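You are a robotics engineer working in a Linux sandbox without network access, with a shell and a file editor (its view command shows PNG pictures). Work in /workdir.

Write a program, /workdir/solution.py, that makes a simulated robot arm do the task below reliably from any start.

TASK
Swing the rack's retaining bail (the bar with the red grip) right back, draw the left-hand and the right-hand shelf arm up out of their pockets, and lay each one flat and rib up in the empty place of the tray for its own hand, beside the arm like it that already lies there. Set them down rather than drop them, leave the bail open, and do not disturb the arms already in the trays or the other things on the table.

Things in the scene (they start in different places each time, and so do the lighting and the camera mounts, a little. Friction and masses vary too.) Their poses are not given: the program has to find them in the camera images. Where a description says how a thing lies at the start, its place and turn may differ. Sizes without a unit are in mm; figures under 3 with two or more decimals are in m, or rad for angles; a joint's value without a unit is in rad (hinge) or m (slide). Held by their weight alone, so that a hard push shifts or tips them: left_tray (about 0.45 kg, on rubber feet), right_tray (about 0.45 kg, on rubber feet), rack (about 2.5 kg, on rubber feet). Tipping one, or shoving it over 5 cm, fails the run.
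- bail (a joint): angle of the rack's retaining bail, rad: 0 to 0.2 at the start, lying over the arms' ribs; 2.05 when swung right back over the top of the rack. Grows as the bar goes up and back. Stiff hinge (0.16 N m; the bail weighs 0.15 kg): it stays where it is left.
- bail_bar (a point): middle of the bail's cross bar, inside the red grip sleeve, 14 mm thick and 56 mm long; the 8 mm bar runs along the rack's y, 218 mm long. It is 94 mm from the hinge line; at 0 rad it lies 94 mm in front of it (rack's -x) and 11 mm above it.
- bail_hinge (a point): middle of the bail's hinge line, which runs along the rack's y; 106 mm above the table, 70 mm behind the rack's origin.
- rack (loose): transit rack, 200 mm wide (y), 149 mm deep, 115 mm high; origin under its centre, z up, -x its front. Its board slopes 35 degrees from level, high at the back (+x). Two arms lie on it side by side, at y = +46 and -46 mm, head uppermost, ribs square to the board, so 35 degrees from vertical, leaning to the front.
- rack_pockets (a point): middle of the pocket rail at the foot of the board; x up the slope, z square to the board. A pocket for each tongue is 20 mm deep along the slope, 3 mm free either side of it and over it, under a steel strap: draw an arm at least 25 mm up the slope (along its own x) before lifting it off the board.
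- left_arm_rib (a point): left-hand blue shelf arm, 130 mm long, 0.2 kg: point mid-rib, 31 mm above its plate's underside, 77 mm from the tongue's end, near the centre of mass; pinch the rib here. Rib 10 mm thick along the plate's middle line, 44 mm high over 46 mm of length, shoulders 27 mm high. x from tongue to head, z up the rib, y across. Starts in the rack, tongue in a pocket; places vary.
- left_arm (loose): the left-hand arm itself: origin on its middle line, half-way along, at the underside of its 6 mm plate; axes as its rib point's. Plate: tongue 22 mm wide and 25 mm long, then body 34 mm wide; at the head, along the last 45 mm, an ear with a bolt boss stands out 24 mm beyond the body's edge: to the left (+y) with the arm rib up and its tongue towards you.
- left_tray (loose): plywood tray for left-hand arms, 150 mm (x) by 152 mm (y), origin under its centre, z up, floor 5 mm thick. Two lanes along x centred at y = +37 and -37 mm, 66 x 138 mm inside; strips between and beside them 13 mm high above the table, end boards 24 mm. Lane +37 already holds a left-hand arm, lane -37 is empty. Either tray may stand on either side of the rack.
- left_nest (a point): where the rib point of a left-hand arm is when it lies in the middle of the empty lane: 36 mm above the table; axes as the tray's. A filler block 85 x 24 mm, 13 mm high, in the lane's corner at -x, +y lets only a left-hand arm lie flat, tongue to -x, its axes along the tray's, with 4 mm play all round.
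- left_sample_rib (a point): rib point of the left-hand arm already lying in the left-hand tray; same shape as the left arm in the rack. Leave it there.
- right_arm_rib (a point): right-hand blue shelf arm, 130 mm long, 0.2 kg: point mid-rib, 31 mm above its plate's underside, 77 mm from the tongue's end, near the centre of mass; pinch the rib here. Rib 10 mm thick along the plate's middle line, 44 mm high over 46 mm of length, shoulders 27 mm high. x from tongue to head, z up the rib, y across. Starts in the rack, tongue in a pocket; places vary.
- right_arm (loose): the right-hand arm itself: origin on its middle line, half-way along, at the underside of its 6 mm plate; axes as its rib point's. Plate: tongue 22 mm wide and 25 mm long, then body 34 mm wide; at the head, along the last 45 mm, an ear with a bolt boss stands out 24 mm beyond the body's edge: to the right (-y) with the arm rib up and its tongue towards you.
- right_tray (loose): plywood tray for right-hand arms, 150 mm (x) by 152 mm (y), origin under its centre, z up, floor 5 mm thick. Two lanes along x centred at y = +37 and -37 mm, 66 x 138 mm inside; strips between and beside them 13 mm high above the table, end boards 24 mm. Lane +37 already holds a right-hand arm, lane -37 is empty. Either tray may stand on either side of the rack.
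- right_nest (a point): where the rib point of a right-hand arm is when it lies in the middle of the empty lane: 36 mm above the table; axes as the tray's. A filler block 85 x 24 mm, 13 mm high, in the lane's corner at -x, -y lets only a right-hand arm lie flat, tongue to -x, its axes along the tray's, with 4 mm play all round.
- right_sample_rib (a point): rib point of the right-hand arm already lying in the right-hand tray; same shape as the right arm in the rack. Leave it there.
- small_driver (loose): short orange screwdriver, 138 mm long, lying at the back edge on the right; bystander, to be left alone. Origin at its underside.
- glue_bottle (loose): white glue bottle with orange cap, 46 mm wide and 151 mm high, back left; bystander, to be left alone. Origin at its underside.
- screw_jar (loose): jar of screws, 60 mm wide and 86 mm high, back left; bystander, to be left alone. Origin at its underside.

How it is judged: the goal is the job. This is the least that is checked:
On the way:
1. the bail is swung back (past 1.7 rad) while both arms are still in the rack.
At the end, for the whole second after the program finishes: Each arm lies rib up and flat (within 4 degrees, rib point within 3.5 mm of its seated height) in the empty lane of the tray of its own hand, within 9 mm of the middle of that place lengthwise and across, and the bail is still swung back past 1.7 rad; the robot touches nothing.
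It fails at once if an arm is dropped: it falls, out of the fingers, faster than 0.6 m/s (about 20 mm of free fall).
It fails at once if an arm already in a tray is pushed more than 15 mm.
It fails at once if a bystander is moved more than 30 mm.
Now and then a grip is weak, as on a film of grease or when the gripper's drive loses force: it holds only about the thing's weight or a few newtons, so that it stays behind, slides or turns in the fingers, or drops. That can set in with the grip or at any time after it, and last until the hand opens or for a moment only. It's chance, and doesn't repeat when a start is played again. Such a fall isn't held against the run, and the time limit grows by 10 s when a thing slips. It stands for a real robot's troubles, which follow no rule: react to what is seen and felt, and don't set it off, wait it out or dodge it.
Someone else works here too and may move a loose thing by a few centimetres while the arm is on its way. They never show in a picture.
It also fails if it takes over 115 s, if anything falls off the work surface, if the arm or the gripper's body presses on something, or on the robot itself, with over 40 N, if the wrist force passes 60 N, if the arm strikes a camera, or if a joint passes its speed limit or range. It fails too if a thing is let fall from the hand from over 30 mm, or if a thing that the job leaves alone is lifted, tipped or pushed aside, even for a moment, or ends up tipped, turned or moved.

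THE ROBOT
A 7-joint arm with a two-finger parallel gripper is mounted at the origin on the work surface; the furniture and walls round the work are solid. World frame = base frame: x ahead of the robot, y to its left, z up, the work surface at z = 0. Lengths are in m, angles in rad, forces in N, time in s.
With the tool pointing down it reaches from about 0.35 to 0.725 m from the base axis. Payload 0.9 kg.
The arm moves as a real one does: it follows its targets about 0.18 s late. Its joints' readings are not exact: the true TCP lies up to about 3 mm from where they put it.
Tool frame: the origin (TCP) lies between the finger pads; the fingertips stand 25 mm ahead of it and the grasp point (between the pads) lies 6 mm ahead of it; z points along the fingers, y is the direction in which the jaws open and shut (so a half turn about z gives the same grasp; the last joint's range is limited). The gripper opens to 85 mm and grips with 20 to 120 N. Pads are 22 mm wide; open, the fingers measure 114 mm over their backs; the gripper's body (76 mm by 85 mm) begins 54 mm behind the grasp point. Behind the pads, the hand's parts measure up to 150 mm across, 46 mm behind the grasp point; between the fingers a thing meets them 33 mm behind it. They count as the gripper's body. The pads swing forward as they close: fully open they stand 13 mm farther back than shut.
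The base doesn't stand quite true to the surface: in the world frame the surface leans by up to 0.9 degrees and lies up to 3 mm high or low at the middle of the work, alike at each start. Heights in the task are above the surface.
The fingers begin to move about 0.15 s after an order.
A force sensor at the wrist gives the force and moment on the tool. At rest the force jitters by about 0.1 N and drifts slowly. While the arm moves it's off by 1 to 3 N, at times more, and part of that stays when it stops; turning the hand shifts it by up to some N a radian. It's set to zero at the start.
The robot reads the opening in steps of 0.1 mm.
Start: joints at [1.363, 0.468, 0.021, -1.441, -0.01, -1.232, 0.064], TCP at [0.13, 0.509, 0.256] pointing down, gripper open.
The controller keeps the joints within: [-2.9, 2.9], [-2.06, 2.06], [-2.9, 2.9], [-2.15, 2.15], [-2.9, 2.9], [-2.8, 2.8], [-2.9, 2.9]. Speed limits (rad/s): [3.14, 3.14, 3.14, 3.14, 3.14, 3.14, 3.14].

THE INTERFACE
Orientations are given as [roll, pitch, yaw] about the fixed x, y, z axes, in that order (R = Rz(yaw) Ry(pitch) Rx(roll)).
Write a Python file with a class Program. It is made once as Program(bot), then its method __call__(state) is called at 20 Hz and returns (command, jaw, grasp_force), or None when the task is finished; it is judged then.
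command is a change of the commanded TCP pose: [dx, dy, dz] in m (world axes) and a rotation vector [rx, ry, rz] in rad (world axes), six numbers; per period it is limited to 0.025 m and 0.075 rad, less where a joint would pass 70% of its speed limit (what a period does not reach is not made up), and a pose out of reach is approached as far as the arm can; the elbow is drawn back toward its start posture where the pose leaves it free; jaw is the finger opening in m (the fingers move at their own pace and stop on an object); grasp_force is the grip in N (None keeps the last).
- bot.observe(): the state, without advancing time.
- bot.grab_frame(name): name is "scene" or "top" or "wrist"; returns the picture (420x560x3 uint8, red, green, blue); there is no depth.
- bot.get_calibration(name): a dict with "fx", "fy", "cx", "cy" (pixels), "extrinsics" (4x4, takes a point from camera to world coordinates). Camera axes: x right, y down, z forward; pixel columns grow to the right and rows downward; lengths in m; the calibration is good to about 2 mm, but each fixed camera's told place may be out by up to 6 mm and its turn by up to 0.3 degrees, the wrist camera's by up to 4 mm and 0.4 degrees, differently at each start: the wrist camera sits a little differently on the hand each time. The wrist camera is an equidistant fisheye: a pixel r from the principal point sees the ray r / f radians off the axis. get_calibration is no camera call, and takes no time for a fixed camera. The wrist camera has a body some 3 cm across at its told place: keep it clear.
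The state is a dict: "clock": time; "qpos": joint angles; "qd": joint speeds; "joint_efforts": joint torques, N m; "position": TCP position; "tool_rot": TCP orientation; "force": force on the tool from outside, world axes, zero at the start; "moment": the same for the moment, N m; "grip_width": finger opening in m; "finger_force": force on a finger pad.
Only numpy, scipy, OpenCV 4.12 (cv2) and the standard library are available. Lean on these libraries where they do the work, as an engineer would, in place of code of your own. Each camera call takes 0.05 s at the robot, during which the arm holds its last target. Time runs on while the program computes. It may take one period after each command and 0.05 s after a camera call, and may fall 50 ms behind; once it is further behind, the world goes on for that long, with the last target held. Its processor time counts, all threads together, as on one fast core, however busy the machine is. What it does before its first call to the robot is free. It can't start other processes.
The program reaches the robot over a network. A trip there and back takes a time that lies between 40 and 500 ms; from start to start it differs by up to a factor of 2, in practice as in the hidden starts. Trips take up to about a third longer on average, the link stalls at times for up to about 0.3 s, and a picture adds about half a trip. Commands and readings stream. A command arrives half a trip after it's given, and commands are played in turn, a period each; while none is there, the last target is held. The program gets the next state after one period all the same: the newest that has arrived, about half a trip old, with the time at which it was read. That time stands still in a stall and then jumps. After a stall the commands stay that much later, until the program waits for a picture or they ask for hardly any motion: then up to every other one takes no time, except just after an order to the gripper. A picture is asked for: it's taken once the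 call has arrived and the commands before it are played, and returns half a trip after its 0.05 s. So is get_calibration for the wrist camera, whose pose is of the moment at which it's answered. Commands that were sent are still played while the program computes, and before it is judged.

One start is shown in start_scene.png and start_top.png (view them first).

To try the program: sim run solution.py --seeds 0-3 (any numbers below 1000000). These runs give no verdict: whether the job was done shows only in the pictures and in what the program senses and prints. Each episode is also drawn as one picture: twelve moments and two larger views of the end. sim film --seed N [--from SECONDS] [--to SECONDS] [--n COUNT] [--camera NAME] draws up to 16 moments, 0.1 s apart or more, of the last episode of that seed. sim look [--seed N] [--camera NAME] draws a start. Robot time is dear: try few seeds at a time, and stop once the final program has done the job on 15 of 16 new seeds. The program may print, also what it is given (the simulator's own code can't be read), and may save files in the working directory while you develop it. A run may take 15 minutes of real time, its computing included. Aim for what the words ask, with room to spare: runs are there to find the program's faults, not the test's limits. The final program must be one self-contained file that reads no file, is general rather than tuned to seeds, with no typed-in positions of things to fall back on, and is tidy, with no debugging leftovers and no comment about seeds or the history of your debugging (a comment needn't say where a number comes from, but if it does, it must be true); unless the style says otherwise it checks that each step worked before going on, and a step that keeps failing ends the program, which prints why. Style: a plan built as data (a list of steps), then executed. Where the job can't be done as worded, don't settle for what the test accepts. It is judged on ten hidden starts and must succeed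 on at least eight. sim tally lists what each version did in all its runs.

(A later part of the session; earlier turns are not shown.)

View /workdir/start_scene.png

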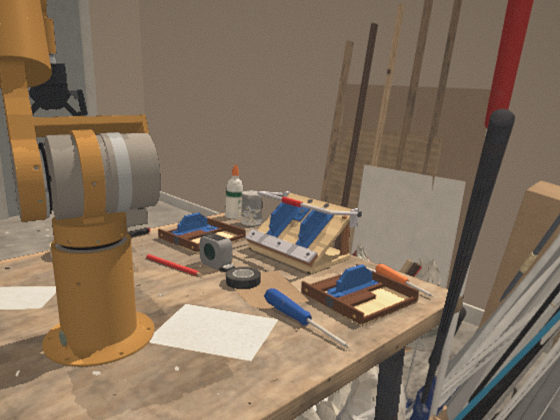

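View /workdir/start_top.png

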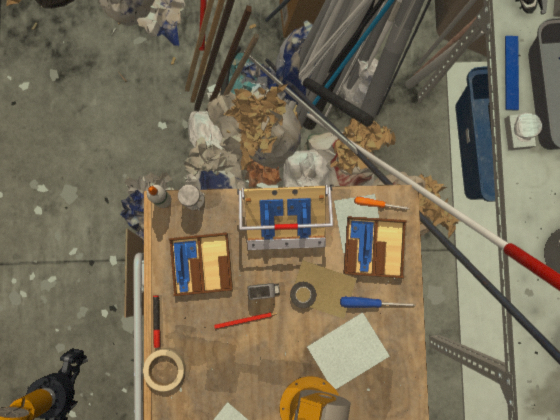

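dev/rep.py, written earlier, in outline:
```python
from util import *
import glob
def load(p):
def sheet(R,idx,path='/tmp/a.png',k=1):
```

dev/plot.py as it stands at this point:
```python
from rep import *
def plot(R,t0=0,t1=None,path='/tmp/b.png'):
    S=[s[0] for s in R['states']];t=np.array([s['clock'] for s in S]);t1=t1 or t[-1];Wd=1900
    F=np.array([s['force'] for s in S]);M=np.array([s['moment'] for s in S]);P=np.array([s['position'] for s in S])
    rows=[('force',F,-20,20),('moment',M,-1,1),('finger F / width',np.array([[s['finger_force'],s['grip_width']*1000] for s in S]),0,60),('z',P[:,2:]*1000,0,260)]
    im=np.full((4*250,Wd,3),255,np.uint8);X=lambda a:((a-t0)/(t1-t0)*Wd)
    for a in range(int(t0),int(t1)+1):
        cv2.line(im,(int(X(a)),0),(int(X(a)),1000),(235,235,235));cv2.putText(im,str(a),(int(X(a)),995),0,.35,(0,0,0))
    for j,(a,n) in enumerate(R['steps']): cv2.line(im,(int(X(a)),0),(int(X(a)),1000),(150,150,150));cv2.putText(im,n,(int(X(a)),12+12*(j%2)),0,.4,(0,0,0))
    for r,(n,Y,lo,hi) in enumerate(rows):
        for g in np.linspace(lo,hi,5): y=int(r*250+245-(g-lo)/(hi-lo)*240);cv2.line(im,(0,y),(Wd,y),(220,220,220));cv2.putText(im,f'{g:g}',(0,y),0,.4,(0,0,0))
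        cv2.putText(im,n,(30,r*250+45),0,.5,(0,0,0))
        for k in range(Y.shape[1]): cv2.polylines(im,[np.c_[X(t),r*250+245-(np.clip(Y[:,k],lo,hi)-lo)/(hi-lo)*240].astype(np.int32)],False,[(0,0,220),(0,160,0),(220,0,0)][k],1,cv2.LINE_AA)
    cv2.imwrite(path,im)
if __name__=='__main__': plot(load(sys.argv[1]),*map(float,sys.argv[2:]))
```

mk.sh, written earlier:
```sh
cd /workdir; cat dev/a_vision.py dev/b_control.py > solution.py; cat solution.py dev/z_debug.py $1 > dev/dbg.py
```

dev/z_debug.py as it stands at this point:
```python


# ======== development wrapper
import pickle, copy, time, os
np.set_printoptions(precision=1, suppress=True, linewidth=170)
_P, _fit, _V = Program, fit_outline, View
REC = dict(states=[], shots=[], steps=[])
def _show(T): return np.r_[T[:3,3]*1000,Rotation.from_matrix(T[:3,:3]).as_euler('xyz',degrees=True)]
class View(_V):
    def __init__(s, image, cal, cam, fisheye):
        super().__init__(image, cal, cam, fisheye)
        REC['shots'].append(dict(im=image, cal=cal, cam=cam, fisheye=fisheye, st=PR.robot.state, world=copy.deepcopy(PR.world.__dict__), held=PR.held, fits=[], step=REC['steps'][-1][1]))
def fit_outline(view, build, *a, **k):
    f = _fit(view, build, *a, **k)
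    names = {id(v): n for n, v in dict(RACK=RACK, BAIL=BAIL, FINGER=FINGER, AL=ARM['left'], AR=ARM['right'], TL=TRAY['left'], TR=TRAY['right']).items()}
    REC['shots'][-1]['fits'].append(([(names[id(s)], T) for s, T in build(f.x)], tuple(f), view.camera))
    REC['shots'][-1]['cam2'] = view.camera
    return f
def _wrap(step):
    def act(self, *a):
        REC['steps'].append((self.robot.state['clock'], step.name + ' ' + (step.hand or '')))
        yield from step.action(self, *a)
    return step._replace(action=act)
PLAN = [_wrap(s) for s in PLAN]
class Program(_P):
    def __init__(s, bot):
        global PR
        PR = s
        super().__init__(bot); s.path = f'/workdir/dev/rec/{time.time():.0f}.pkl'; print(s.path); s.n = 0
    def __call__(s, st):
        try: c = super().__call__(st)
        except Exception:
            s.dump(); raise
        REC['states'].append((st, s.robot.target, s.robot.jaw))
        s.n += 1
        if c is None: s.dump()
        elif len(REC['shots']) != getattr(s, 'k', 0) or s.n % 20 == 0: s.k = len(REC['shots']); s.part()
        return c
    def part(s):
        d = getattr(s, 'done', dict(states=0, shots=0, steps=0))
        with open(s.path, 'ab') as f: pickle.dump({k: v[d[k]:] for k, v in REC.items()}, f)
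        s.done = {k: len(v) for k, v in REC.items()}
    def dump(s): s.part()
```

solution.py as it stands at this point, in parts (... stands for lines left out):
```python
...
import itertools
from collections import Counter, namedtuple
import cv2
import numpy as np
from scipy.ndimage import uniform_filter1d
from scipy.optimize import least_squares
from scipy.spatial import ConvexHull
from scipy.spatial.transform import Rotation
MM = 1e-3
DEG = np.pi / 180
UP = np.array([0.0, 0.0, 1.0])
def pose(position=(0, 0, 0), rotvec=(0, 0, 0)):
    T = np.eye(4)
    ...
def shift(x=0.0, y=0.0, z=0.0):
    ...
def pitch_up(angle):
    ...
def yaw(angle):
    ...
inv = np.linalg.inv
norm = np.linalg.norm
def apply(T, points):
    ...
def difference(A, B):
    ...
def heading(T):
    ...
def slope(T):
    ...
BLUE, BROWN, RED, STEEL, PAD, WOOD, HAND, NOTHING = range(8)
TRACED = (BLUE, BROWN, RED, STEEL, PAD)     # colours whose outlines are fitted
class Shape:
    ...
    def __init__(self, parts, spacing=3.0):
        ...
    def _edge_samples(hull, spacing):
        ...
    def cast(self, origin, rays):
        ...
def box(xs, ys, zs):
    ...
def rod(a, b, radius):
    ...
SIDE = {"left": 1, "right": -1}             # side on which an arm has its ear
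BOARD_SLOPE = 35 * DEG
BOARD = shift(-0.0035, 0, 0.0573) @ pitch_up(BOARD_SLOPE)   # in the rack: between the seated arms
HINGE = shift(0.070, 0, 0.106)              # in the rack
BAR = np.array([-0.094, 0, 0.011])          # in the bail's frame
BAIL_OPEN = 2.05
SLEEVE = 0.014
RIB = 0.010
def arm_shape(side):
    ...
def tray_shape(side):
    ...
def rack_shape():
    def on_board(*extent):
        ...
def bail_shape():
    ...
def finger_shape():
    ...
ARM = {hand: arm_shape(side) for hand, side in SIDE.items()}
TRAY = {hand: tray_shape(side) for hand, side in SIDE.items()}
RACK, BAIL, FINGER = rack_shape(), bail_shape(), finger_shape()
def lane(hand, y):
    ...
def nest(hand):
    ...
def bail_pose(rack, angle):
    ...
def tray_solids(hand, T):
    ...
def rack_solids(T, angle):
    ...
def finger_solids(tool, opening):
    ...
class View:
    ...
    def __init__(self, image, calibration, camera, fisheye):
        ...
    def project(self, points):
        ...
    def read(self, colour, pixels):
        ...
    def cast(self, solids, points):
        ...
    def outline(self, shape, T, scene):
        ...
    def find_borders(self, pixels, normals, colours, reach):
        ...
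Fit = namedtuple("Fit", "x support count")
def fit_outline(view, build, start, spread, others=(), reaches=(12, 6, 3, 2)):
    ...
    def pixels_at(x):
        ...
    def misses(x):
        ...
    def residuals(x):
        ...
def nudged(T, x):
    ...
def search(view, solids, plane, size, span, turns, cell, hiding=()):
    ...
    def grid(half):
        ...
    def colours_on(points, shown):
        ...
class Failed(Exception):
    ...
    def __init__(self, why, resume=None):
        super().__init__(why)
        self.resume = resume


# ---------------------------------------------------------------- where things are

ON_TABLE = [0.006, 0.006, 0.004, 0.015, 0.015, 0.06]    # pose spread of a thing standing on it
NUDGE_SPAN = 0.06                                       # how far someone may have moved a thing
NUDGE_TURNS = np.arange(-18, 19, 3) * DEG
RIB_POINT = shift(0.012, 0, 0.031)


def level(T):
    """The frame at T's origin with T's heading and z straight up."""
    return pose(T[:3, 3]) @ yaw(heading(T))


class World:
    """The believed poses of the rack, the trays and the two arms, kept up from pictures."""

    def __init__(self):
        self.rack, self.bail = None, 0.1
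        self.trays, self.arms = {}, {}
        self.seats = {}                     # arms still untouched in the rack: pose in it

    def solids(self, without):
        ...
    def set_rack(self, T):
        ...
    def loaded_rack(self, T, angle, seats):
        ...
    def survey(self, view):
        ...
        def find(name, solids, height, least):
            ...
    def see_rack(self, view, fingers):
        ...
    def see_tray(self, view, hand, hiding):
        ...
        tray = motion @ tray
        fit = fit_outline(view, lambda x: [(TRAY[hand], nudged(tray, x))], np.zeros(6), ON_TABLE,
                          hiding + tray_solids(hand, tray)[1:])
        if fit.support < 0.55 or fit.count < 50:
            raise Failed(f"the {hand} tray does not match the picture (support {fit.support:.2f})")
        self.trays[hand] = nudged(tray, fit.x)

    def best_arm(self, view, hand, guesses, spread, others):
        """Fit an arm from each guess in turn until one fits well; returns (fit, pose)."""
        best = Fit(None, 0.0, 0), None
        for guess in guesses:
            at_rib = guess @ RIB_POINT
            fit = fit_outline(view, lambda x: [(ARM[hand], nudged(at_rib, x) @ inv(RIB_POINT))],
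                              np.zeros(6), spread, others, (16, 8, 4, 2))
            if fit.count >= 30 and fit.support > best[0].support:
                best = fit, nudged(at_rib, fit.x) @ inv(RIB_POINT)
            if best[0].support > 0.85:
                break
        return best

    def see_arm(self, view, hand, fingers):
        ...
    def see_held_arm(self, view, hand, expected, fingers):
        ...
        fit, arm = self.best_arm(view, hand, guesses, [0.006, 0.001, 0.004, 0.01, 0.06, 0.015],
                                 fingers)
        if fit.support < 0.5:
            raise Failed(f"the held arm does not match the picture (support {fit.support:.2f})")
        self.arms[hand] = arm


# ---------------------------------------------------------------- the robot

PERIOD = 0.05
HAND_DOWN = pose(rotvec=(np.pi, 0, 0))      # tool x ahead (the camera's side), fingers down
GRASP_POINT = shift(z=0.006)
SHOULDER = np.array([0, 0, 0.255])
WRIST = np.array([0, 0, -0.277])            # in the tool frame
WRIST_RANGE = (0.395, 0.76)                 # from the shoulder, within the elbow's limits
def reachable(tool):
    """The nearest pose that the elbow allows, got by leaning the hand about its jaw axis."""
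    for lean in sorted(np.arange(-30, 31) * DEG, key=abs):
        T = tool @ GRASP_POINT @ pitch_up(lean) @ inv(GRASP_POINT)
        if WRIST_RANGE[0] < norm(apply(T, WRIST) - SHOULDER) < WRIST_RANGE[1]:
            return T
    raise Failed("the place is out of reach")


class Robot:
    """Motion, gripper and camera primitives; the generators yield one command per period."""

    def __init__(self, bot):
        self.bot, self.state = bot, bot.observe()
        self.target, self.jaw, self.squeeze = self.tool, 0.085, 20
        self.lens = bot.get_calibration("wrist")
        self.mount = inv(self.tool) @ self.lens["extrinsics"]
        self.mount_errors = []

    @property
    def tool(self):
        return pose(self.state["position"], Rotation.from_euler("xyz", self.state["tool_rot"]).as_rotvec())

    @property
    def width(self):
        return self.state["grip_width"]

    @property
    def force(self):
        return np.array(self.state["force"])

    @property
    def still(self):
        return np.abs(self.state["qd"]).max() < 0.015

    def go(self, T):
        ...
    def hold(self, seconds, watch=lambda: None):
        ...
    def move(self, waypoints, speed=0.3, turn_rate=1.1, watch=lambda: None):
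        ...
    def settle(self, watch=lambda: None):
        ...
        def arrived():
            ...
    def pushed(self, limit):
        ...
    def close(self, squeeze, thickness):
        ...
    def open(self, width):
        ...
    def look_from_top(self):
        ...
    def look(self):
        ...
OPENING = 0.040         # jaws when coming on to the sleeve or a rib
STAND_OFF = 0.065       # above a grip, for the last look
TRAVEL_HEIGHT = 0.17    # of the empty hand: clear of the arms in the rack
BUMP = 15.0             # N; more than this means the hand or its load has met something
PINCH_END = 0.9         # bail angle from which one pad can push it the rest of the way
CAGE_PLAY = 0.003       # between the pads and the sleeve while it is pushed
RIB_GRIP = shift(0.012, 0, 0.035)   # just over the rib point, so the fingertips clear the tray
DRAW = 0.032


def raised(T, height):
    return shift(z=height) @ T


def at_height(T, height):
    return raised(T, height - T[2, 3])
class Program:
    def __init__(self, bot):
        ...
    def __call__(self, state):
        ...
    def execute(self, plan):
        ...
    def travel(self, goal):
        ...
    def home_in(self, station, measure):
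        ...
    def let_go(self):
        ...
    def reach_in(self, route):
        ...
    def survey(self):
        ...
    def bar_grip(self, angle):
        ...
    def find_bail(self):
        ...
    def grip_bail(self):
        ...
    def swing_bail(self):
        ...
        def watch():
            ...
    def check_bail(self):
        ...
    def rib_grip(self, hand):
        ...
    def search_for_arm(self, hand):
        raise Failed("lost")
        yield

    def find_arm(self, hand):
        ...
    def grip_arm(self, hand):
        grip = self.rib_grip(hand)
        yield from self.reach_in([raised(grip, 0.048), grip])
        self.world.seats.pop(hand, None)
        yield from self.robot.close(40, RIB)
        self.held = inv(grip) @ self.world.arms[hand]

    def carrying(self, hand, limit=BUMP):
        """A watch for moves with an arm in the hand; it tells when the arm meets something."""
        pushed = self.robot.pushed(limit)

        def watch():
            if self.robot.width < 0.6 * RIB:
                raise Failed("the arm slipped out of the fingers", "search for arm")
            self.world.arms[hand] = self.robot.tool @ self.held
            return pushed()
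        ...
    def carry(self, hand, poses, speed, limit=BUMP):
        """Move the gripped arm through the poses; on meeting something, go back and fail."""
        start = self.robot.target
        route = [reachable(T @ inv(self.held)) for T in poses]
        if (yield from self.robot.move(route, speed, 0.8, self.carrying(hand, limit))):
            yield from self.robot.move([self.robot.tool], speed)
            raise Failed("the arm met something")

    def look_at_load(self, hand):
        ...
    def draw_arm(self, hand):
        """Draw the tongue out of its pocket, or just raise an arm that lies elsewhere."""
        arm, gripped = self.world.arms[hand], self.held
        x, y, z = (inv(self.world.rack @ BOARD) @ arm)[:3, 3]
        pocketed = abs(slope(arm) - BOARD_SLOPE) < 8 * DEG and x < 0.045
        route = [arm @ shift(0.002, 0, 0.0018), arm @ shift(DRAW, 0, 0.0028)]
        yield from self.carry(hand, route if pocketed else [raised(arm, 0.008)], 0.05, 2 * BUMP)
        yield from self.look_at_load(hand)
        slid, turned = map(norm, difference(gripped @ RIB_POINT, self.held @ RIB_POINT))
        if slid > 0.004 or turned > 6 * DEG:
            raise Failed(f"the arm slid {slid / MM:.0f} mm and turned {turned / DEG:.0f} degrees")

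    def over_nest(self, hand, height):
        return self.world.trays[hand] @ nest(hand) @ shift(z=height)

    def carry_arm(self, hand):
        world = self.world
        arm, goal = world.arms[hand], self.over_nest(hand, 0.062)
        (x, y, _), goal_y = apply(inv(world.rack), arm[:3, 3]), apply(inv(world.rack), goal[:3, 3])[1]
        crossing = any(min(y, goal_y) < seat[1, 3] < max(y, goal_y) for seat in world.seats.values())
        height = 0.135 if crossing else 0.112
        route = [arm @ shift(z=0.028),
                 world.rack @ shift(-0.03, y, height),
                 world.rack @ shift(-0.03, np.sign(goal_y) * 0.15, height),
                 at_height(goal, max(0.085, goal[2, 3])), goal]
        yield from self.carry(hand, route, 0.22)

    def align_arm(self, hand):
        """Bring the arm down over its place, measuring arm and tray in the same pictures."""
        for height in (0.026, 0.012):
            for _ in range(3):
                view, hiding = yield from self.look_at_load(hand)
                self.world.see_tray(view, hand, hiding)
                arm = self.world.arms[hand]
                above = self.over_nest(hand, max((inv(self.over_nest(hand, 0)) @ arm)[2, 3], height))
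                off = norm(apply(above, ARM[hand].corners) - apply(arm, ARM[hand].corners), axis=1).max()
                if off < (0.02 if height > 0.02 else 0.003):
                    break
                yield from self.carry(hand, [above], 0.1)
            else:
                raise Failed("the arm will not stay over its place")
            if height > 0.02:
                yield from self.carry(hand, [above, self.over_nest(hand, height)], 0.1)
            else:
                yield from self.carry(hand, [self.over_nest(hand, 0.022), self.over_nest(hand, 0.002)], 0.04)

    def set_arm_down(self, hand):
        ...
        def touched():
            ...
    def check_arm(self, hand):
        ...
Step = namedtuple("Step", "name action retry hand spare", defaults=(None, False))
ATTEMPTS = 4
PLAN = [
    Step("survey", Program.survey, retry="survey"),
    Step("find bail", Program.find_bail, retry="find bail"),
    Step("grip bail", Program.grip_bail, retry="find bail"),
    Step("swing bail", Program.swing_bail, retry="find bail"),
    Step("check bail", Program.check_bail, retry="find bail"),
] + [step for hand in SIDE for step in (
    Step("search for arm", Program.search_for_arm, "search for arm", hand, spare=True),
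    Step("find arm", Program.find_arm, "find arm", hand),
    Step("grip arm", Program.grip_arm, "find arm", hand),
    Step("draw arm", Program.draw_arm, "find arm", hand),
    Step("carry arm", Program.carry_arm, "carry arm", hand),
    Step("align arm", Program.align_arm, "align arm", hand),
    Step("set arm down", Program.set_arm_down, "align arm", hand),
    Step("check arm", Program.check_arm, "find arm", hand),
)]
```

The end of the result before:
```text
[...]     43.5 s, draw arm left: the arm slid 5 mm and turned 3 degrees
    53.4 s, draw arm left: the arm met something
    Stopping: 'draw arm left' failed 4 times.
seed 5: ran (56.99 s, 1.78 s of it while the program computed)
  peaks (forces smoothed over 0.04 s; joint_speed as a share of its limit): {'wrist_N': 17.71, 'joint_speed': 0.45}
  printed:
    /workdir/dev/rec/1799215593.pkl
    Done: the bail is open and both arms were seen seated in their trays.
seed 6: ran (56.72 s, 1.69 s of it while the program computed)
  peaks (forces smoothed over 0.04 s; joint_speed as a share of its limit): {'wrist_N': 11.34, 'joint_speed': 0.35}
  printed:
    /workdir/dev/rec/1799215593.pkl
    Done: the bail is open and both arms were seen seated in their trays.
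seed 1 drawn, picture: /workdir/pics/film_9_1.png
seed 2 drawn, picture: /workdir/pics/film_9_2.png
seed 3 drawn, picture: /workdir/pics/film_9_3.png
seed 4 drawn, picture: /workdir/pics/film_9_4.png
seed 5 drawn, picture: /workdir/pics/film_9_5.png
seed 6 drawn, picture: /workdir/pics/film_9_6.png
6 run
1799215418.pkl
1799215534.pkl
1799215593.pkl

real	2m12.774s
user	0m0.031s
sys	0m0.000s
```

```bash
cd /workdir && sed -i "s/{time.time():.0f}.pkl/{time.time():.0f}_{os.urandom(2).hex()}.pkl/" dev/z_debug.py && cat > dev/split.py <<'E'
from rep import *
import os
for p in ('dev/rec/1799215534.pkl','dev/rec/1799215593.pkl'):
    Rs=[]
    with open(p,'rb') as f:
        while True:
            try: d=pickle.load(f)
            except EOFError: break
            if d['steps'] and d['steps'][0][1].startswith('survey'): Rs.append(d);continue
            if not d['states']: continue
            a=d['states'][0]
            R=min(Rs,key=lambda R:abs(a[0]['clock']-R['states'][-1][0]['clock']-.05)*.003+np.abs(a[1]-R['states'][-1][1]).sum()*.1+np.abs(a[0]['qpos']-R['states'][-1][0]['qpos']).sum()*.1)
            for k in R: R[k]+=d[k]
    for i,R in enumerate(Rs):
        print(i,R['states'][-1][0]['clock'],len(R['steps']),len(R['shots']));pickle.dump(R,open(p[:-4]+f'_{i}.pkl','wb'))
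    os.rename(p,p+'.old')
E
python3 dev/split.py
```

```text
0 58.2083 16 12
1 53.3583 23 17
2 38.8167 14 9
3 56.4583 21 13
0 54.6417 19 13
1 54.6833 19 13
```

```bash
cd /workdir && python3 dev/rep.py dev/rec/1799215534_1.pkl; python3 dev/plot.py dev/rec/1799215534_1.pkl 0 54
```

View /tmp/a.png

View /tmp/b.png

```text
   0.2 survey                 F 0.2 q4 -1.44
   0.3 find bail              F 2.6 q4 -1.81
          1 FINGER 0.92  90 [ 0.   0.6 -2.6] 
          1 RACK   0.90 325 [473.1  47.4   0.9  -0.6  -0.6   0.1] 0.129
   5.1 grip bail              F 1.4 q4 -1.84
   9.5 swing bail             F 10.1 q4 -1.84
  13.3 check bail             F 2.0 q4 -1.3
          2 FINGER 0.92  90 [-0.1  0.6 -2.8] 
          2 RACK   0.84 346 [471.8  48.5   2.5  -1.   -0.4   0. ] 2.042
  16.4 find arm left          F 2.0 q4 -1.94
          3 FINGER 0.92  89 [-0.3  0.7 -2. ] 
          3 AL     0.96  94 [467.7   4.2  57.9  -1.3 -35.4   0.3] 
  19.8 grip arm left          F 13.0 q4 -2.05
  23.2 draw arm left          F 13.1 q4 -2.05
          4 AL     1.00  78 [492.8   3.8  79.3  -1.  -36.5   0.4] inhand [  1.7  -0.1 -42.4   0.3 -20.9   0. ]
          9 AL     0.25  19 [488.7  46.6  73.7  -1.8 -34.8  -2.6] inhand [ -3.4  -0.  -45.1  -0.1 -18.1  -0. ]
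          9 AL     0.23  17 [485.4  47.3  77.1  -1.6 -23.8  -3.2] inhand [ -5.6   0.3 -40.9  -0.   -7.   -0.2]
          9 AL     0.27  21 [491.6  46.   71.   -3.5 -43.9  -0.9] inhand [ -1.3  -0.4 -48.6  -1.  -27.2   1. ]
          9 AL     0.19  13 [482.5  47.9  79.5  -1.9  -8.3  -3. ] inhand [ -7.7   0.8 -37.8  -0.3   8.4   0.4]
          9 AL     0.23  18 [489.5  46.5  72.8  -1.9 -36.3  -2.4] inhand [ -2.9  -0.1 -46.2  -0.  -19.5   0.1]
          9 AL     0.24  18 [485.7  47.1  75.1  -1.8 -24.2  -3. ] inhand [ -5.9   0.3 -42.9  -0.2  -7.5  -0.1]
  25.3 carry arm left         F 4.8 q4 -1.97
  28.0 align arm left         F 9.0 q4 -2.06
          5 AL     1.00  78 [ 442.9 -258.    66.9    0.    -0.5    8.1] inhand [  2.   -0.1 -42.5   0.3 -21.3   0.1]
          5 TL     0.84 165 [ 437.1 -206.6    2.6   -1.     0.2    6.2] 
          6 AL     0.99  78 [ 442.  -254.4   33.8   -1.    -0.2    6.3] inhand [  2.2  -0.1 -42.6   0.2 -21.9   0.2]
          6 TL     0.90 154 [ 436.4 -206.5    1.2   -0.3   -0.2    5.9] 
         10 FINGER 0.91  86 [0.3 0.6 1.7] 
         10 AL     0.91 109 [470.2  47.3  53.1  -0.3 -39.7  -1.6] 
  32.2 set arm down left      F 7.2 q4 -2.05
         11 AL     1.00  77 [491.3  46.3  79.7  -0.3 -37.1  -1.4] inhand [  2.8  -0.2 -38.5   0.  -21.2   0.2]
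  33.4 check arm left         F 8.3 q4 -1.97
          7 FINGER 0.91  88 [-0.2  0.7 -2.3] 
          7 TL     0.99 284 [ 436.9 -205.9    3.7   -0.9    0.2    6.2] 
          7 AL     1.00  99 [ 443.2 -255.4    9.     0.4    1.     5.5] 
  36.0 find arm right         F 3.5 q4 -2.04
          8 FINGER 0.92  89 [-0.3  0.7 -2.1] 
          8 AR     1.00 119 [467.1  96.5  56.6  -0.8 -35.4   0.5] 
         12 FINGER 0.94  88 [0.3 0.6 1.4] 
         12 AL     0.91 112 [469.5  49.2  54.9  -1.1 -38.8  -1.9] 
         13 FINGER 0.93  87 [0.2 0.6 1.6] 
         13 AL     0.87 109 [470.6  49.   52.9  -0.9 -39.9  -1.7] 
  39.1 grip arm right         F  q4 
  24.5 find arm left          F 4.8 q4 -1.97
          4 AL     1.00  78 [492.8   3.8  79.3  -1.  -36.5   0.4] inhand [  1.7  -0.1 -42.4   0.3 -20.9   0. ]
         10 FINGER 0.91  86 [0.3 0.6 1.7] 
         10 AL     0.91 109 [470.2  47.3  53.1  -0.3 -39.7  -1.6] 
  28.1 grip arm left          F 9.0 q4 -2.06
          5 AL     1.00  78 [ 442.9 -258.    66.9    0.    -0.5    8.1] inhand [  2.   -0.1 -42.5   0.3 -21.3   0.1]
          5 TL     0.84 165 [ 437.1 -206.6    2.6   -1.     0.2    6.2] 
          6 AL     0.99  78 [ 442.  -254.4   33.8   -1.    -0.2    6.3] inhand [  2.2  -0.1 -42.6   0.2 -21.9   0.2]
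          6 TL     0.90 154 [ 436.4 -206.5    1.2   -0.3   -0.2    5.9] 
  31.3 draw arm left          F 8.4 q4 -2.06
         11 AL     1.00  77 [491.3  46.3  79.7  -0.3 -37.1  -1.4] inhand [  2.8  -0.2 -38.5   0.  -21.2   0.2]
  33.3 find arm left          F 8.3 q4 -2.0
          7 FINGER 0.91  88 [-0.2  0.7 -2.3] 
          7 TL     0.99 284 [ 436.9 -205.9    3.7   -0.9    0.2    6.2] 
          7 AL     1.00  99 [ 443.2 -255.4    9.     0.4    1.     5.5] 
         12 FINGER 0.94  88 [0.3 0.6 1.4] 
         12 AL     0.91 112 [469.5  49.2  54.9  -1.1 -38.8  -1.9] 
         13 FINGER 0.93  87 [0.2 0.6 1.6] 
         13 AL     0.87 109 [470.6  49.   52.9  -0.9 -39.9  -1.7] 
  38.1 grip arm left          F 12.0 q4 -2.06
          8 FINGER 0.92  89 [-0.3  0.7 -2.1] 
          8 AR     1.00 119 [467.1  96.5  56.6  -0.8 -35.4   0.5] 
  41.4 draw arm left          F 12.0 q4 -2.06
         14 AL     1.00  77 [491.7  47.9  79.7  -0.9 -37.1  -1.5] inhand [  3.   -0.2 -38.5   0.  -21.2   0.2]
  43.5 find arm left          F 2.6 q4 -2.01
         15 FINGER 0.93  87 [0.3 0.6 1.4] 
         15 AL     0.90 111 [469.7  50.   54.4  -0.6 -38.9  -2.7] 
         16 FINGER 0.93  87 [0.2 0.6 1.6] 
         16 AL     0.89 112 [470.6  50.   52.5   0.2 -39.7  -2.6] 
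  48.1 grip arm left          F 34.6 q4 -2.07
  51.3 draw arm left          F 32.2 q4 -2.07
```

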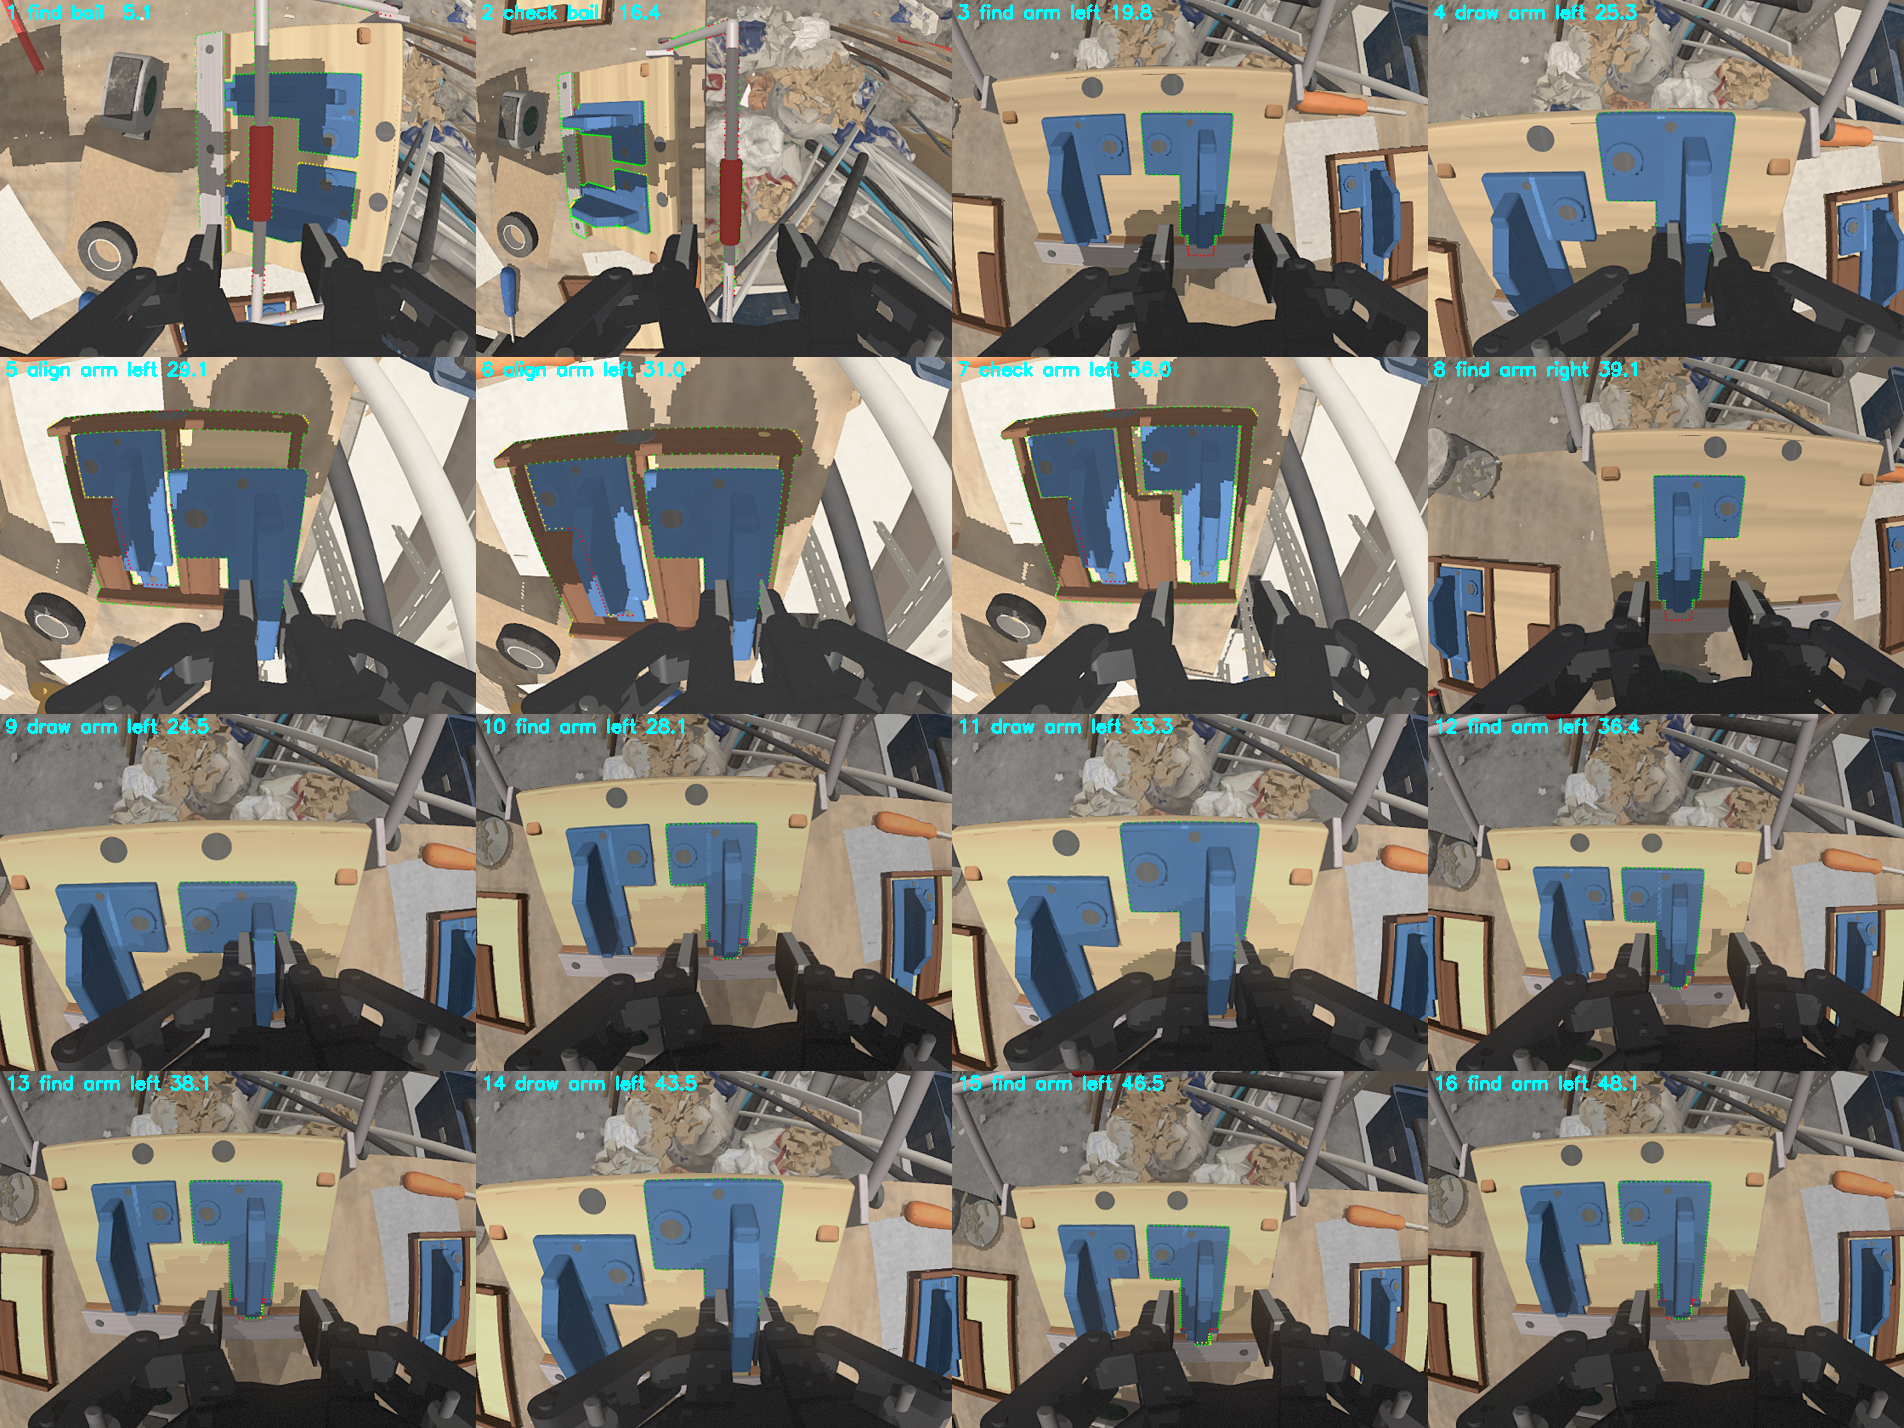

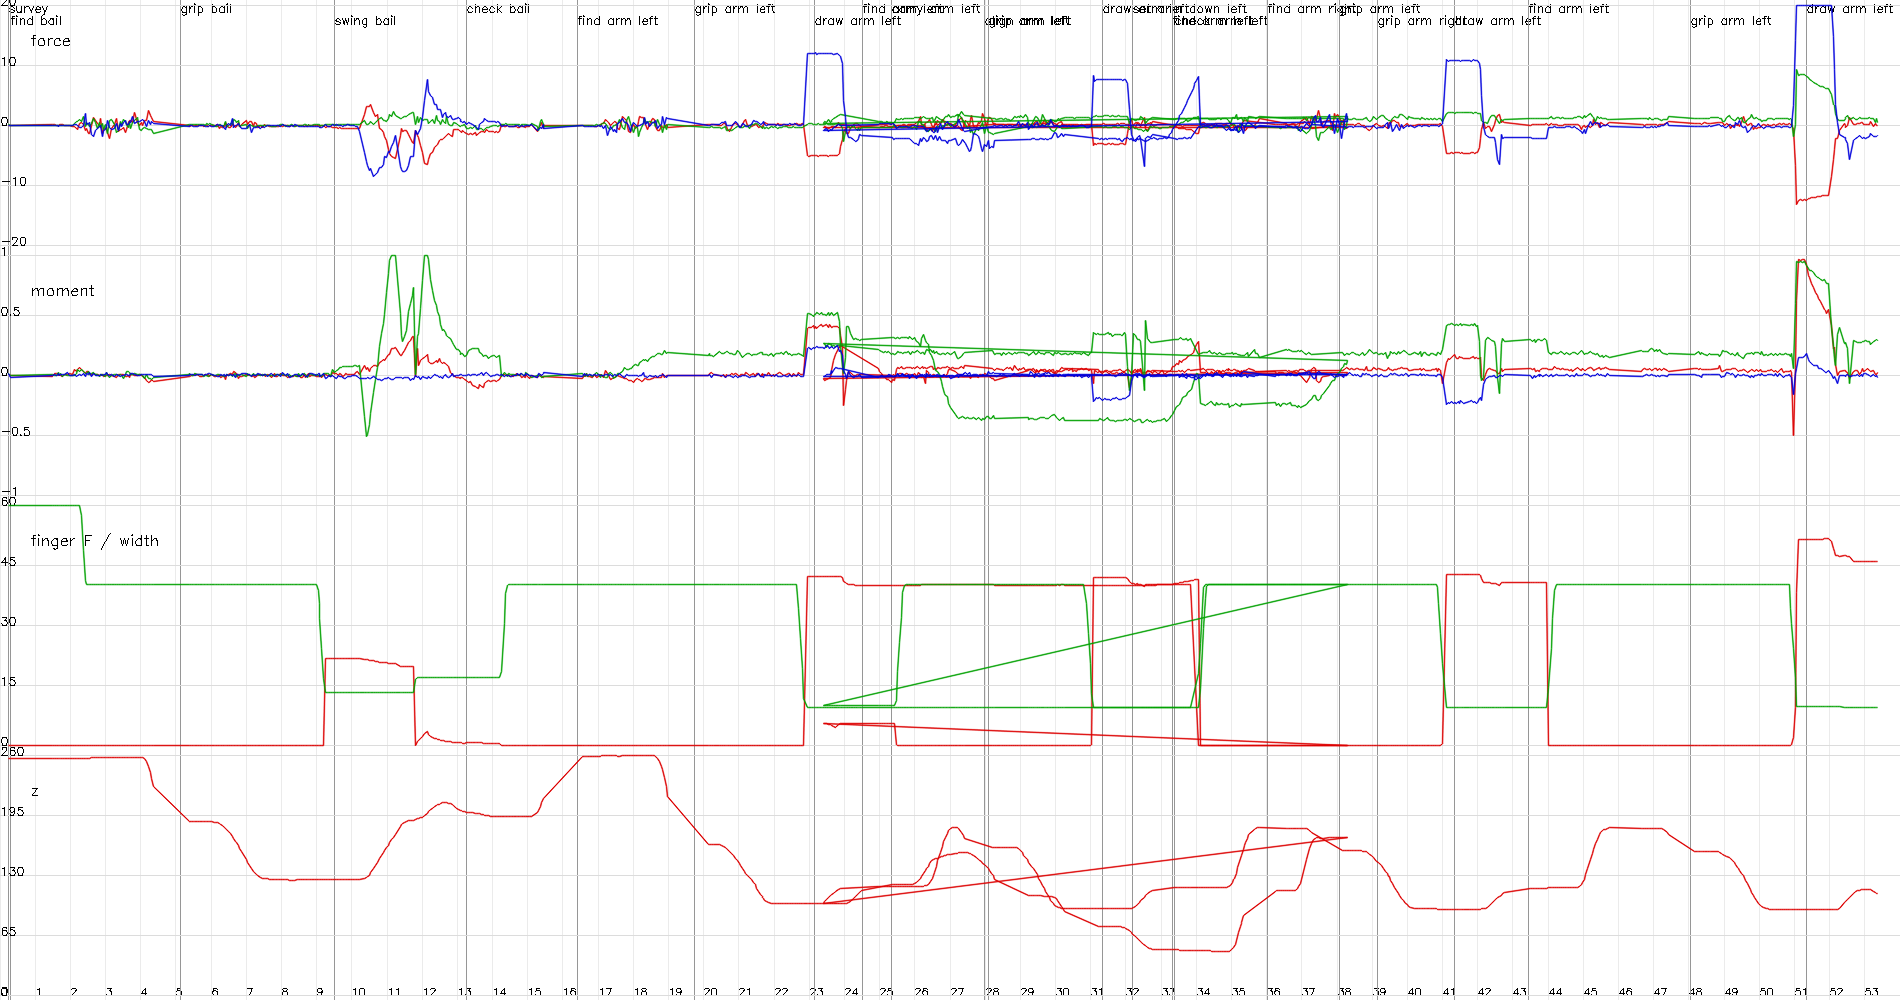

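```bash
cd /workdir && python3 - <<'E'
s=open('dev/b_control.py').read()
a=s.index("    def best_arm(");b=s.index("# ---------------------------------------------------------------- the robot")
s=s[:a]+'''    def on_board(self, arm):
        """The pose flat on the rack's board that is nearest to `arm`, or None if none is near."""
        local = inv(self.rack @ BOARD) @ arm
        x, y, z = local[:3, 3]
        if -0.02 < x < 0.1 and abs(y) < 0.1 and abs(z) < 0.012 and local[2, 2] > np.cos(12 * DEG):
            return self.rack @ BOARD @ shift(x, y) @ yaw(heading(local))
        return None

    def see_arm(self, view, hand, fingers):
        """Measure an arm near its believed pose: it may have slid, or its stand been moved."""
        believed, flat = self.arms[hand], self.on_board(self.arms[hand])
        seat = self.seats.get(hand)

        def slid(arm, plane):
            return search(view, [(ARM[hand], arm)], plane @ shift(z=0.006), 0.075, NUDGE_SPAN,
                          NUDGE_TURNS, 0.002, fingers)[1] @ arm

        def trials():
            others = fingers + self.solids(without=[hand])
            if seat is not None:
                arm = slid(believed, level(believed))
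                yield arm, ON_BOARD, fingers + [(RACK, arm @ inv(seat))]
                return
            if flat is not None:
                yield slid(flat, flat), ON_BOARD, others
            yield believed, LOOSE, others
            for arm in tipped(slid(believed, level(believed))):
                yield arm, LOOSE, others

        support, arm = best_arm(view, hand, trials())
        if support < 0.65:
            raise Failed(f"the {hand} arm is not where expected (support {support:.2f})",
                         "search for arm")
        if seat is not None:
            self.set_rack(level(arm @ inv(seat)))
        self.arms[hand] = arm

    def see_fallen_arm(self, view, hand, fingers, near):
        """Look for an arm lying rib up, on the table, a tray or the rack, round a place."""
        others = fingers + self.solids(without=[hand])
        hiding = fingers + [solid for solid in others if solid[0] in ARM.values()]
        planes = [(shift(*near[:2], 0.008), 0.15), (self.rack @ BOARD @ shift(0.01), 0.09)]

        def match(arm, span, turns):
            score, motion = search(view, [(ARM[hand], arm)], arm @ shift(z=0.006), 0.075, span,
                                   turns * DEG, 0.003, hiding)
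            return score, motion @ arm

        rough = [match(plane @ yaw(turn * DEG), span, np.arange(-36, 37, 8))[1]
                 for plane, span in planes for turn in (-80, 0, 80)]
        fine = sorted((match(arm, 0.024, np.arange(-12, 13, 3)) for arm in rough), key=lambda m: -m[0])
        support, arm = best_arm(view, hand, ((guess, LOOSE, others)
                                             for _, arm in fine[:2] for guess in tipped(arm)))
        if support > 0.65:
            self.arms[hand] = arm
        return support > 0.65

    def see_held_arm(self, view, hand, expected, fingers):
        """Measure an arm between the pads, where it can only slide or turn in their plane."""
        slips = itertools.product((0, -0.015, -0.03), (0, -0.012), (0, -0.25, 0.25, -0.5))
        support, arm = best_arm(view, hand, (
            (expected @ RIB_POINT @ shift(x, 0, z) @ pitch_up(turn) @ inv(RIB_POINT), PINCHED, fingers)
            for x, z, turn in slips))
        if support < 0.6:
            raise Failed(f"the held arm does not match the picture (support {support:.2f})")
        self.arms[hand] = arm


'''+s[b:]
s=s.replace('''ON_TABLE = [0.006, 0.006, 0.004, 0.015, 0.015, 0.06]    # pose spread of a thing standing on it
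''','''# How far a pose (x, y, z, roll, pitch, yaw in the thing's own axes) may be from its guess.
ON_TABLE = [0.006, 0.006, 0.004, 0.015, 0.015, 0.06]
ON_BOARD = [0.006, 0.006, 0.004, 0.008, 0.008, 0.06]
PINCHED = [0.006, 0.001, 0.004, 0.01, 0.06, 0.015]
LOOSE = [0.008, 0.008, 0.008, 0.08, 0.08, 0.08]

''')
s=s.replace('''class World:
''','''def tipped(arm):
    """The pose itself, then the same with one edge or another resting on something."""
    yield arm
    for roll, pitch in ((0.3, 0), (-0.3, 0), (0, 0.2), (0, -0.2), (0.6, 0), (-0.6, 0), (0, -0.45)):
        yield arm @ pose((0, 0, 0.012), (roll, pitch, 0))


def best_arm(view, hand, trials):
    """Fit an arm from each (guess, spread, other solids) until one fits well: (support, pose)."""
    best = 0.0, None
    for guess, spread, others in trials:
        def arm(x):
            return nudged(guess @ RIB_POINT, x) @ inv(RIB_POINT)
        fit = fit_outline(view, lambda x: [(ARM[hand], arm(x))], np.zeros(6), spread, others,
                          (16, 8, 4, 2))
        if fit.count >= 30 and fit.support > best[0]:
            best = fit.support, arm(fit.x)
        if best[0] > 0.88:
            break
    return best


class World:
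''')
s=s.replace('''        raise Failed("lost")
        yield
''','''        self.world.seats.pop(hand, None)
        last = self.world.arms[hand][:3, 3]
        yield from self.let_go()
        for ahead in (0.0, -0.12):
            near = last + (ahead, 0, 0)
            yield from self.travel(reachable(shift(near[0] - 0.04, near[1], 0.19) @ HAND_DOWN))
            view, fingers = yield from self.robot.look()
            if self.world.see_fallen_arm(view, hand, fingers, near):
                return
        raise Failed("the arm is not to be seen lying rib up")
''')
s=s.replace('''    @property
    def still(self):''','''    @property
    def weak(self):
        return self.state["finger_force"] < 0.5 * self.squeeze

    @property
    def still(self):''')
s=s.replace('''        yield from self.robot.close(40, RIB)
''','''        yield from self.robot.close(SQUEEZE, RIB)
        if self.robot.weak:
            raise Failed("the grip is weak")
''')
s=s.replace("DRAW = 0.032\n","DRAW = 0.032\nSQUEEZE, FULL_SQUEEZE = 40, 120     # N on a rib: normally, and once the grip feels weak\n")
s=s.replace('''            self.world.arms[hand] = self.robot.tool @ self.held
            return pushed()''','''            if self.robot.weak:
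                self.robot.squeeze = FULL_SQUEEZE
            self.world.arms[hand] = self.robot.tool @ self.held
            return pushed()''')
s=s.replace('''        x, y, z = (inv(self.world.rack @ BOARD) @ arm)[:3, 3]
        pocketed = abs(slope(arm) - BOARD_SLOPE) < 8 * DEG and x < 0.045
''','''        pocketed = (self.world.on_board(arm) is not None
                    and (inv(self.world.rack @ BOARD) @ arm)[0, 3] < DRAW)
''')
s=s.replace('''        if slid > 0.004 or turned > 6 * DEG:
            raise Failed(f"the arm slid {slid / MM:.0f} mm and turned {turned / DEG:.0f} degrees")
''','''        if slid > (0.005 if pocketed else 0.008) or turned > 10 * DEG:
            raise Failed(f"the arm slid {slid / MM:.0f} mm and turned {turned / DEG:.0f} degrees")
        if self.robot.state["finger_force"] < 0.5 * SQUEEZE:
            raise Failed("the grip is weak")
''')
a=s.index("    def carry_arm(");b=s.index("    def align_arm(")
s=s[:a]+'''    def carry_arm(self, hand):
        """Lift, level the arm in front of the open bail, and take it low over to its tray."""
        world = self.world
        arm, goal = world.arms[hand], self.over_nest(hand, 0.062)
        span = apply(inv(world.rack), [arm[:3, 3], goal[:3, 3]])[:, 1]      # along the rack's y
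        over_rack = np.clip(span, -0.15, 0.15)
        height, across = 0.08, []
        if over_rack[0] != over_rack[1]:
            crossing = any(span.min() < seat[1, 3] < span.max() for seat in world.seats.values())
            height = 0.135 if crossing else 0.112
            across = [world.rack @ shift(-0.03, y, height) for y in over_rack]
        if world.on_board(arm) is not None:
            lift = arm @ shift(z=0.028)
        else:
            lift = at_height(arm, max(height, arm[2, 3] + 0.03))
        yield from self.carry(hand, [lift, *across, at_height(goal, 0.082), goal], 0.22)

'''+s[b:]
s=s.replace('''        start = self.robot.target
        route = [reachable(T @ inv(self.held))''','''        route = [reachable(T @ inv(self.held))''')
open('dev/b_control.py','w').write(s)
E
sh dev/mk.sh; cat > dev/t4.py <<'E'
import sys;sys.path.insert(0,'/workdir')
from rep import load,show,toolpose,time
from solution import *
np.set_printoptions(precision=1)
R=load('dev/rec/1799215534_1.pkl')
for i in (3,10,12,13,15,16,7):
    s=R['shots'][i];w=World();w.__dict__=dict(s['world']);v=View(s['im'],s['cal'],s['cam2'],True);fs=finger_solids(toolpose(s['st']),s['st']['grip_width'])
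    t=time.time();w.see_arm(v,'left',fs);a=w.arms['left'];print(i,show(a),time.time()-t)
    t=time.time();w.seats={};ok=w.see_fallen_arm(v,'left',fs,a[:3,3]+[.03,.05,0]);print('   fallen',ok,show(w.arms['left']),time.time()-t)
E
python3 dev/t4.py
```

```text
3 [467.7   4.3  58.1  -1.  -35.4   0.3] 0.06210207939147949
   fallen True [467.6   4.2  57.1  -1.4 -35.7   0.4] 0.42602014541625977
10 [467.3  47.8  57.7  -1.  -35.3  -2.2] 0.05501890182495117
   fallen True [467.7  47.7  57.4  -2.3 -36.2  -2. ] 0.3373570442199707
12 [467.5  49.4  57.6  -0.8 -35.4  -2.2] 0.06697964668273926
   fallen True [468.   49.4  57.7  -1.  -36.3  -2.2] 0.4369316101074219
13 [467.9  49.5  57.4  -0.9 -35.4  -2.2] 0.06678962707519531
   fallen True [468.2  49.4  57.2  -2.1 -36.3  -2.1] 0.3649454116821289
15 [467.6  50.3  57.   -0.3 -35.4  -3. ] 0.05407261848449707
   fallen True [468.1  50.3  57.2  -0.7 -36.4  -2.9] 0.3449556827545166
16 [467.7  50.4  57.3  -0.4 -35.3  -3. ] 0.05374455451965332
   fallen True [468.1  50.3  57.   -1.8 -36.3  -2.9] 0.330096960067749
7 [ 443.2 -255.4    9.     0.3    0.9    5.5] 0.01883411407470703
   fallen True [ 443.2 -255.4    9.     0.4    1.     5.5] 0.32947659492492676
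```

```bash
cd /workdir && python3 - <<'E'
s=open('dev/b_control.py').read()
s=s.replace('''        pocketed = (self.world.on_board(arm) is not None
                    and (inv(self.world.rack @ BOARD) @ arm)[0, 3] < DRAW)
        route = [arm @ shift(0.002, 0, 0.0018), arm @ shift(DRAW, 0, 0.0028)]
''','''        to_go = DRAW - (inv(self.world.rack @ BOARD) @ arm)[0, 3]
        pocketed = self.world.on_board(arm) is not None and to_go > 0.003
        route = [arm @ shift(0.002, 0, 0.0018), arm @ shift(to_go, 0, 0.0028)]
''')
open('dev/b_control.py','w').write(s)
E
cat > dev/z_drop.py <<'E'

_D = Program
class Program(_D):
    def __call__(s, st):
        c = super().__call__(st)
        if c is None: return c
        name = REC['steps'][-1][1]
        if name.startswith('carry arm') or hasattr(s, 'tick'):
            s.tick = getattr(s, 'tick', 0) + 1
            if s.tick == 1: s.at = int(np.random.default_rng().integers(8, 50)); print('test drop at tick', s.at)
            if s.at <= s.tick < s.at + 5: return c[0], 0.02, c[2]
        return c
E
sh dev/mk.sh dev/z_drop.py; sim run dev/dbg.py --seeds 10-11
```

```text
seed 10: stopped at 34.92 s: the force at the wrist passed 60 N (34.92 s, 1.1 s of it while the program computed)
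  peaks (forces smoothed over 0.04 s; joint_speed as a share of its limit): {'wrist_N': 60.2, 'joint_speed': 0.39}
  printed:
    /workdir/dev/rec/1799215846_d1f4.pkl
    test drop at tick 26
    25.9 s, carry arm left: the arm slipped out of the fingers
seed 11: ran (67.63 s, 1.78 s of it while the program computed)
  peaks (forces smoothed over 0.04 s; joint_speed as a share of its limit): {'wrist_N': 30.74, 'joint_speed': 0.37}
  printed:
    /workdir/dev/rec/1799215846_59c2.pkl
    test drop at tick 34
    26.7 s, carry arm left: the arm slipped out of the fingers
    Done: the bail is open and both arms were seen seated in their trays.
seed 10 drawn, picture: /workdir/pics/film_11_10.png
seed 11 drawn, picture: /workdir/pics/film_11_11.png
2 run
```

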